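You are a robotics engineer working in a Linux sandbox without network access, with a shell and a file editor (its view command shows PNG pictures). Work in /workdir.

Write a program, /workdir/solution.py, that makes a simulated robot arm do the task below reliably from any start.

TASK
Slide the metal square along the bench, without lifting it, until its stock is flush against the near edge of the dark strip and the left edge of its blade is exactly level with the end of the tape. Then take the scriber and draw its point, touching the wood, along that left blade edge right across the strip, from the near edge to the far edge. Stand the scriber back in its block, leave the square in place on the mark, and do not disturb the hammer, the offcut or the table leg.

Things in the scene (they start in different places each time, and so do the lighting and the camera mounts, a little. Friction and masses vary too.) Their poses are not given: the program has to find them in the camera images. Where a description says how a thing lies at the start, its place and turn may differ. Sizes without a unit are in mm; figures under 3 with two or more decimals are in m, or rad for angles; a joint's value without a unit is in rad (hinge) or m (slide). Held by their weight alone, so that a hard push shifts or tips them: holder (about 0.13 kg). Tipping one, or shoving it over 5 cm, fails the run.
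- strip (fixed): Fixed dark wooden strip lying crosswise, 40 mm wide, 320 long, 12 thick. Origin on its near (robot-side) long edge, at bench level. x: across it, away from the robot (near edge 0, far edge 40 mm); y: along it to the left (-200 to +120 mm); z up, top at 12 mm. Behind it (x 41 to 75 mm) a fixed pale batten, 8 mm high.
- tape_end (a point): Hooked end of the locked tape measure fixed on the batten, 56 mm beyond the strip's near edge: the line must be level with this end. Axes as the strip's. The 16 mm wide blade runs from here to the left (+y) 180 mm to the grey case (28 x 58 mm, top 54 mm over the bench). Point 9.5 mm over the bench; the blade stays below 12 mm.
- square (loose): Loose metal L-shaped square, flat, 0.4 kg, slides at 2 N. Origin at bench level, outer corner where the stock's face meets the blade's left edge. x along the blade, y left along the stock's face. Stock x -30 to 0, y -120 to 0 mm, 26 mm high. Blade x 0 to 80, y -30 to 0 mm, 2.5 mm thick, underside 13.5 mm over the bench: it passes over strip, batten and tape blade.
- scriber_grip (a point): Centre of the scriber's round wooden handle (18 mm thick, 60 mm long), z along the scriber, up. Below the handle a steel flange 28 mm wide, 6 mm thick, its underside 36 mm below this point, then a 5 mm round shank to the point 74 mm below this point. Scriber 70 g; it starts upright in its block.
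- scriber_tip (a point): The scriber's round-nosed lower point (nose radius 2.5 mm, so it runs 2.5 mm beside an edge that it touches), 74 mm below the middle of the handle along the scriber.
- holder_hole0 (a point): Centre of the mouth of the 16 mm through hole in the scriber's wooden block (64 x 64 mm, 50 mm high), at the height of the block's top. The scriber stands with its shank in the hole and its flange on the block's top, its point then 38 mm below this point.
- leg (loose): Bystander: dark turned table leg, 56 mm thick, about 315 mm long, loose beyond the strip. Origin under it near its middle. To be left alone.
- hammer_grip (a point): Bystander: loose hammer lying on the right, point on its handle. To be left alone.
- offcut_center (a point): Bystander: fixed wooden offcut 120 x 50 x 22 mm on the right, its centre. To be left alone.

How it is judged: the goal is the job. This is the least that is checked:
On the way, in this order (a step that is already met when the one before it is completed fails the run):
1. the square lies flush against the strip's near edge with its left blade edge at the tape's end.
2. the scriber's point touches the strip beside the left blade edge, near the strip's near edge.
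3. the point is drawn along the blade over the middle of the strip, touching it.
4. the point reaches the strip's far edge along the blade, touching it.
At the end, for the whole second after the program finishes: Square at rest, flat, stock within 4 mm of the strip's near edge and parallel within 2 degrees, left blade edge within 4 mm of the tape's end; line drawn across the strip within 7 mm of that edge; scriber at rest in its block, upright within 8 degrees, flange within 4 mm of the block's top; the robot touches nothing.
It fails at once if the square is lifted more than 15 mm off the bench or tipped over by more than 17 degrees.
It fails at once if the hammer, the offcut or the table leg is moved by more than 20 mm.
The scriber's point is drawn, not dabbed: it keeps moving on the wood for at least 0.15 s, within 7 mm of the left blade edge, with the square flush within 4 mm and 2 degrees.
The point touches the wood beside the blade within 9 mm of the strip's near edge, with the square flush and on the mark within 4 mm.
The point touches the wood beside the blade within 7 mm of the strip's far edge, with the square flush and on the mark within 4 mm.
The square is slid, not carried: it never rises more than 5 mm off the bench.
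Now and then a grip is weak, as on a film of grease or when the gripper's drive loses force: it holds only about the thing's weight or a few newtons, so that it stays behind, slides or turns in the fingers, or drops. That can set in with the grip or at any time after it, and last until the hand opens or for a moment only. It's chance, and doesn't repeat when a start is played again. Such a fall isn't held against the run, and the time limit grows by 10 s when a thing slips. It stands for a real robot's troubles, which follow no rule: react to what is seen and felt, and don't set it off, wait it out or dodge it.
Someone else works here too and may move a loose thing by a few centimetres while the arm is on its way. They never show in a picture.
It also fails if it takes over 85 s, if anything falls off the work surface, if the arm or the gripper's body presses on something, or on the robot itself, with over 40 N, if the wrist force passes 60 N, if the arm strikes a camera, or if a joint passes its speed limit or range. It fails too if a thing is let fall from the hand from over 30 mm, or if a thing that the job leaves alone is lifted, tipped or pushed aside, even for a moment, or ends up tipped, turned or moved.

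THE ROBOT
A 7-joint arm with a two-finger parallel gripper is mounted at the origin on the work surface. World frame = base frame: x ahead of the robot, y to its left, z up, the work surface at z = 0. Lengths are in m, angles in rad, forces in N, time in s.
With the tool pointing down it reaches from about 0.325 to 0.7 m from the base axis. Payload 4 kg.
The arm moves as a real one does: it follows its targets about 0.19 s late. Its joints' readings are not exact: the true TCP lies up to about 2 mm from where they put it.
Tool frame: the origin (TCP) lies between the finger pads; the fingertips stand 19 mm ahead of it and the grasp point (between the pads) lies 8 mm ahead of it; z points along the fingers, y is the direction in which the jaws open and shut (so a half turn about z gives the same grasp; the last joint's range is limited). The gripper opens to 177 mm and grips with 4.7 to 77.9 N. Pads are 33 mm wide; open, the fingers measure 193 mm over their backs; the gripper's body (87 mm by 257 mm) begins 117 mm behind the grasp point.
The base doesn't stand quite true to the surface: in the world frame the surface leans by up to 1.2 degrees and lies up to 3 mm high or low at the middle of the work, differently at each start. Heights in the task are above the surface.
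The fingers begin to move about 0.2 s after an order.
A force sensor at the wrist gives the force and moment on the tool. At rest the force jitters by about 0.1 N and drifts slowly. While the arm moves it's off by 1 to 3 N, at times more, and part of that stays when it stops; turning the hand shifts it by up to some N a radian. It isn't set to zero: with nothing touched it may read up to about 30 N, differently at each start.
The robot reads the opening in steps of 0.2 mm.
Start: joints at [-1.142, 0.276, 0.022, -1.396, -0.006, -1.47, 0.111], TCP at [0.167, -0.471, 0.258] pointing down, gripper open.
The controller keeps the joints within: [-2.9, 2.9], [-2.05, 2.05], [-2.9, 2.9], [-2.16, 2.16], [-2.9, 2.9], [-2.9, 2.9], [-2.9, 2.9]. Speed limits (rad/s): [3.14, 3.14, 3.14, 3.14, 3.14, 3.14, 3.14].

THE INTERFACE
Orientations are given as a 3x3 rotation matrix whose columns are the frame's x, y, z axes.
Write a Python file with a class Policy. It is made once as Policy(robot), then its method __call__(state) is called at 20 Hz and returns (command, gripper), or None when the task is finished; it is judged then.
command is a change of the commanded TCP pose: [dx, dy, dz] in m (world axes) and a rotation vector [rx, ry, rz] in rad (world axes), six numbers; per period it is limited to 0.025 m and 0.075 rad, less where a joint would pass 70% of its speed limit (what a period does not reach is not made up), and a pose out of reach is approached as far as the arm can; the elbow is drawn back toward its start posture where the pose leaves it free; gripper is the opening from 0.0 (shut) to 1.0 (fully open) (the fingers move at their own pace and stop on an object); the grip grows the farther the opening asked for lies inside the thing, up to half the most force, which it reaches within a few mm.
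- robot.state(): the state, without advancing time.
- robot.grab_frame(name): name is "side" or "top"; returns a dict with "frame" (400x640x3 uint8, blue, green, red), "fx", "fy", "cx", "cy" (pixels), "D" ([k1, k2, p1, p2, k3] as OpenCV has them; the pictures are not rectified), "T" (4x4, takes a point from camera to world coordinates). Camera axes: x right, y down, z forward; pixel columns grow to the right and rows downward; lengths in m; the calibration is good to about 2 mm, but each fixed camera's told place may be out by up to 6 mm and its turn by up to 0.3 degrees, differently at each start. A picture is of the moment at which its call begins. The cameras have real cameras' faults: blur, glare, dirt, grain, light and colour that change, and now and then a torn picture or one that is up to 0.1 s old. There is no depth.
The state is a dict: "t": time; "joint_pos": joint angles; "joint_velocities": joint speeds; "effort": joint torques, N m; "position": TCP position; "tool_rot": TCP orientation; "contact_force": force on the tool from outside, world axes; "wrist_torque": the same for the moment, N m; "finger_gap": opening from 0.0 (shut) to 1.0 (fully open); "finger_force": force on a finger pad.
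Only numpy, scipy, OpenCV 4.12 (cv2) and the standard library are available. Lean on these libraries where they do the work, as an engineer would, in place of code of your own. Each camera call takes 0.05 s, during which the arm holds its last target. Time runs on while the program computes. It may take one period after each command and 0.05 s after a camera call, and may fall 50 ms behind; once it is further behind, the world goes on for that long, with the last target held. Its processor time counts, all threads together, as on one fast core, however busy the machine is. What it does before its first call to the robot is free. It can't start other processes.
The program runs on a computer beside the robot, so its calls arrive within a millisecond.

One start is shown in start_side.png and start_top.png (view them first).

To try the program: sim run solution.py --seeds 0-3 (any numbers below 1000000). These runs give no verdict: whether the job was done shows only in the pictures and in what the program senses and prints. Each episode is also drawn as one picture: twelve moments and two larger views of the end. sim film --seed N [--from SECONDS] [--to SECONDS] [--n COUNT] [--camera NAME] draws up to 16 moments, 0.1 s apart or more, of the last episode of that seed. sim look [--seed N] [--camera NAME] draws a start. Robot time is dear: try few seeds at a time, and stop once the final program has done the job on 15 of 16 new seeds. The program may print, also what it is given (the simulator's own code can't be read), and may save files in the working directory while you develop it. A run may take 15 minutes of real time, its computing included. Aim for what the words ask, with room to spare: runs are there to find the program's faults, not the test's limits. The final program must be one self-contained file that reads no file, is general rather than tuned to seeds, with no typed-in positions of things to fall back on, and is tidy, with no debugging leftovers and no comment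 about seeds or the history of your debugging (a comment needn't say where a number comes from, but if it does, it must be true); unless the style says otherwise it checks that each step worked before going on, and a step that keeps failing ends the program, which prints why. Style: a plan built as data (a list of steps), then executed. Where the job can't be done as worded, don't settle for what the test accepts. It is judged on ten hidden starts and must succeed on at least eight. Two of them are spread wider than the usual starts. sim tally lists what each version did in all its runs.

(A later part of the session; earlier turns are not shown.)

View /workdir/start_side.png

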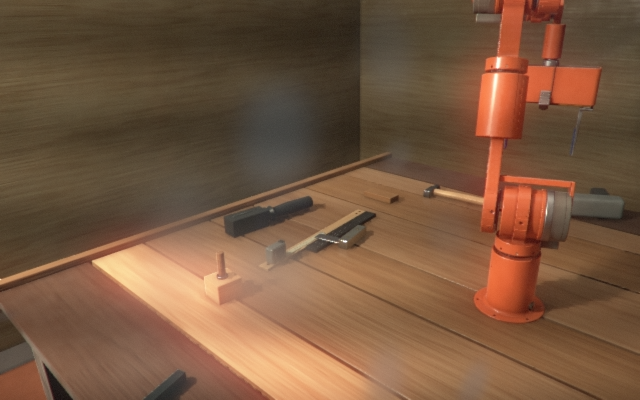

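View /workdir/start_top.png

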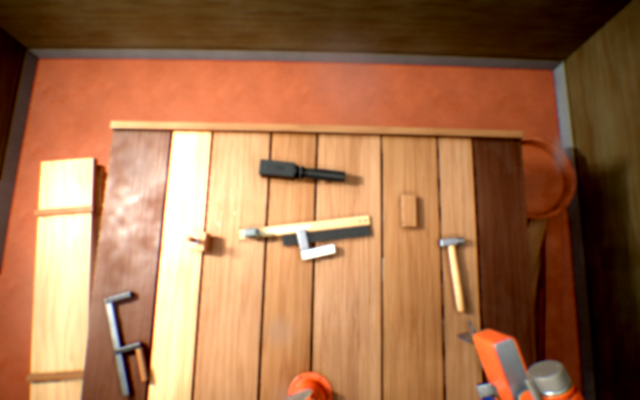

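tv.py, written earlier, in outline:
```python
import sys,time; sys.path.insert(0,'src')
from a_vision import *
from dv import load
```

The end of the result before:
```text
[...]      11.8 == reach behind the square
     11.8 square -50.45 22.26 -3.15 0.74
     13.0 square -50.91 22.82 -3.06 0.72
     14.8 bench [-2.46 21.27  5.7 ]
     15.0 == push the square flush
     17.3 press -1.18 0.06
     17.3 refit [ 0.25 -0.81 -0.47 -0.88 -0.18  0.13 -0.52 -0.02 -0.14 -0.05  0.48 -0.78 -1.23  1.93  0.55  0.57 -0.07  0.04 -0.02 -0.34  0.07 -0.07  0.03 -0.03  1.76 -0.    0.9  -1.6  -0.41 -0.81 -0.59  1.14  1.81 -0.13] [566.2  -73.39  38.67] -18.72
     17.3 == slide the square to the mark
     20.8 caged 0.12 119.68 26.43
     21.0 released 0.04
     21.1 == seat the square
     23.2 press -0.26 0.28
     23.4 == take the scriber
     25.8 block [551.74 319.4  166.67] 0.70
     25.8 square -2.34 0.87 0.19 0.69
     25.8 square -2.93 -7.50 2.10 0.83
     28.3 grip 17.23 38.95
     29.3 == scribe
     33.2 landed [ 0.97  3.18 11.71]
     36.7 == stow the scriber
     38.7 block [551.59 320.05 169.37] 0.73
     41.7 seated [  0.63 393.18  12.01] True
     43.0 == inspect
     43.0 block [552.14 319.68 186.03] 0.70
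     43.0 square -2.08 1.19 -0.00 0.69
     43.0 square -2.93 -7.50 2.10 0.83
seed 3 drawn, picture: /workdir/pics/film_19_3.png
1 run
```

View /workdir/pics/film_19_3.png

```bash
cd /workdir; python3 -c "
import pickle
L,N,c=pickle.load(open('data/r_729873.pkl','rb'))
print('\n'.join([n for n in N if 'draw' in n][::2]))
"
cat > pv.py <<'E'
from tv import *
import pickle,glob
def loadp(key): return [pickle.load(open(f,'rb')) for f in sorted(glob.glob(f'data/r_{key}_p*.pkl'))]
def calof(P,vals):
    C=Calibration({n:[p for p in P if p['name']==n][0]['frames'][0] for n in('top','side')});C.adopt(vals);return C
def viewof(P,p,vals=None):
    C=calof(P,p['cal'] if vals is None else vals);return C,View(C.cameras[p['name']],Picture(p['frames']),C.bench,[(hand_solids(p['gap']),Frame(p['point']-FINGER_REACH*p['rot'][:,2],p['rot']))])
if __name__=='__main__':
    P=loadp(sys.argv[1]);ims=[]
    for p in P[3:]:
        if p['name']=='side':
            C,v=viewof(P,p);im=draw(v,[],p['point']-[0,0,.04],w=45,h=45,k=7);cv2.putText(im,p['step']+' %.1f'%p['t'],(5,20),0,.7,(255,255,255));ims.append(im)
    p=P[-1];C,v=viewof(P,p);m=C.strip_pose+turn(C.strip_pose[2])@[0,C.mark,0]
    ims.append(draw(v,[(STRIP,C.strip_pose),(CASE,case_poses(C.strip_pose,C.mark)[0]),(SQUARE,m)],to_world(C.strip,[0,.06,0]),w=63,h=63,k=5))
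    while len(ims)%3: ims.append(ims[0]*0)
    cv2.imwrite('z.png',cv2.vconcat([cv2.hconcat(ims[k:k+3]) for k in range(0,len(ims),3)]))
E
python3 pv.py 729873
```

View /workdir/z.png

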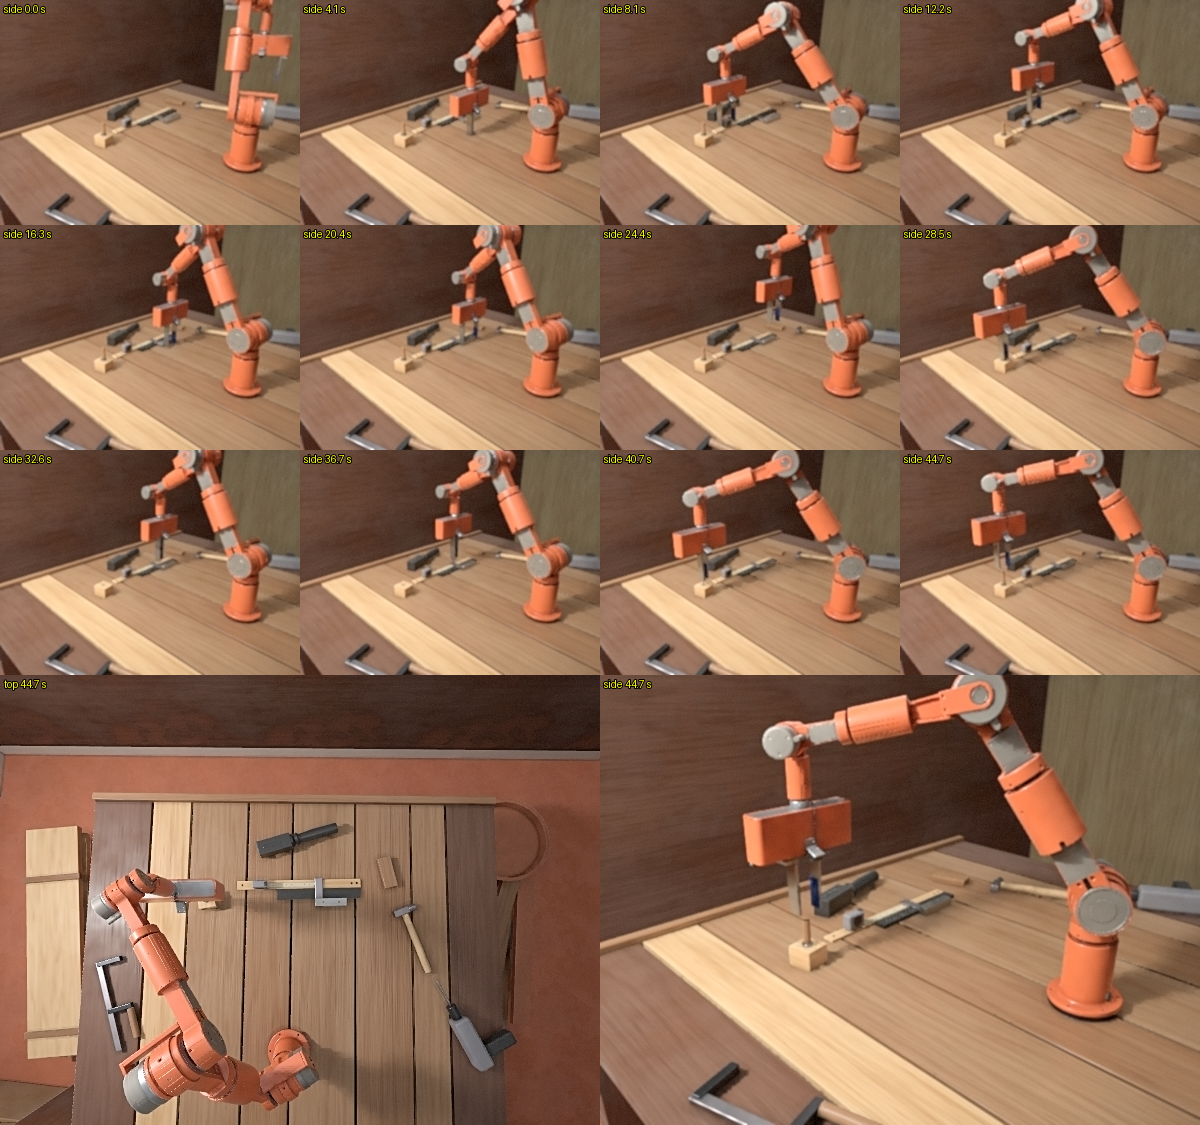

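```text
 33.2   draw [ 0.97  3.18 11.71] [-0.22  0.62  2.62] -0.63 38.95
 33.3   draw [ 0.95  3.15 11.54] [-0.18  0.7   5.04] -0.61 38.95
 33.4   draw [ 0.95  3.15 11.46] [-0.2   0.85  6.3 ] -0.59 38.95
 33.5   draw [ 0.94  3.14 11.41] [-0.27  0.87  7.21] -0.54 38.95
 33.6   draw [ 0.94  3.14 11.39] [-0.33  1.11  7.42] -0.50 38.95
 33.7   draw [ 0.93  3.12 11.27] [-0.2   1.33 11.23] -0.21 38.95
 33.8   draw [ 1.6   3.09 11.16] [-2.02  1.82 13.55] 0.27 38.95
 33.9   draw [ 2.35  2.99 11.15] [-3.3   1.55 13.2 ] 0.66 38.95
 34.0   draw [ 3.46  2.79 11.16] [-3.63  0.82 12.87] 1.00 38.95
 34.1   draw [ 4.79  2.62 11.21] [-3.55  0.48 11.44] 1.25 38.95
 34.2   draw [ 6.22  2.49 11.26] [-3.3   0.72 10.12] 1.40 38.95
 34.3   draw [ 7.73  2.37 11.32] [-2.4   0.73  8.83] 1.47 38.95
 34.4   draw [ 9.21  2.28 11.38] [-2.82  0.41  7.97] 1.48 38.95
 34.5   draw [10.64  2.25 11.41] [-1.78  0.62  7.23] 1.47 38.95
 34.6   draw [12.04  2.27 11.43] [-1.96  0.53  6.68] 1.44 38.95
 34.7   draw [13.44  2.3  11.44] [-1.88  0.11  6.51] 1.41 38.95
 34.8   draw [14.84  2.33 11.44] [-2.02  0.59  6.69] 1.39 38.95
 34.9   draw [16.24  2.33 11.44] [-1.8   0.31  7.13] 1.40 38.95
 35.0   draw [17.64  2.32 11.43] [-2.07  0.6   6.53] 1.38 38.95
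 35.1   draw [19.05  2.31 11.43] [-2.11  0.45  7.14] 1.38 38.95
 35.2   draw [20.45  2.3  11.43] [-2.11  0.25  6.77] 1.37 38.95
 35.3   draw [21.85  2.29 11.43] [-2.08  0.34  6.97] 1.36 38.95
 35.4   draw [23.25  2.29 11.43] [-2.2   0.48  7.02] 1.38 38.95
 35.5   draw [24.66  2.29 11.43] [-2.48  0.83  7.27] 1.39 38.95
 35.6   draw [26.05  2.28 11.43] [-1.91  0.17  7.09] 1.40 38.95
 35.7   draw [27.46  2.28 11.44] [-1.64  0.06  7.12] 1.41 38.95
 35.8   draw [28.86  2.28 11.44] [-1.78  0.3   7.19] 1.42 38.95
 35.9   draw [30.26  2.29 11.44] [-2.1   0.81  7.21] 1.43 38.95
 36.0   draw [31.66  2.29 11.44] [-1.9   0.65  6.82] 1.42 38.95
 36.1   draw [33.07  2.29 11.44] [-1.91  0.47  6.8 ] 1.42 38.95
 36.2   draw [34.47  2.29 11.44] [-2.12  0.51  6.82] 1.41 38.95
 36.3   draw [37.11  2.7  10.93] [-0.42  0.5   0.41] 1.53 38.95
 36.4   draw [39.63  3.6  10.52] [-0.67  0.31  0.08] 1.51 38.95
```

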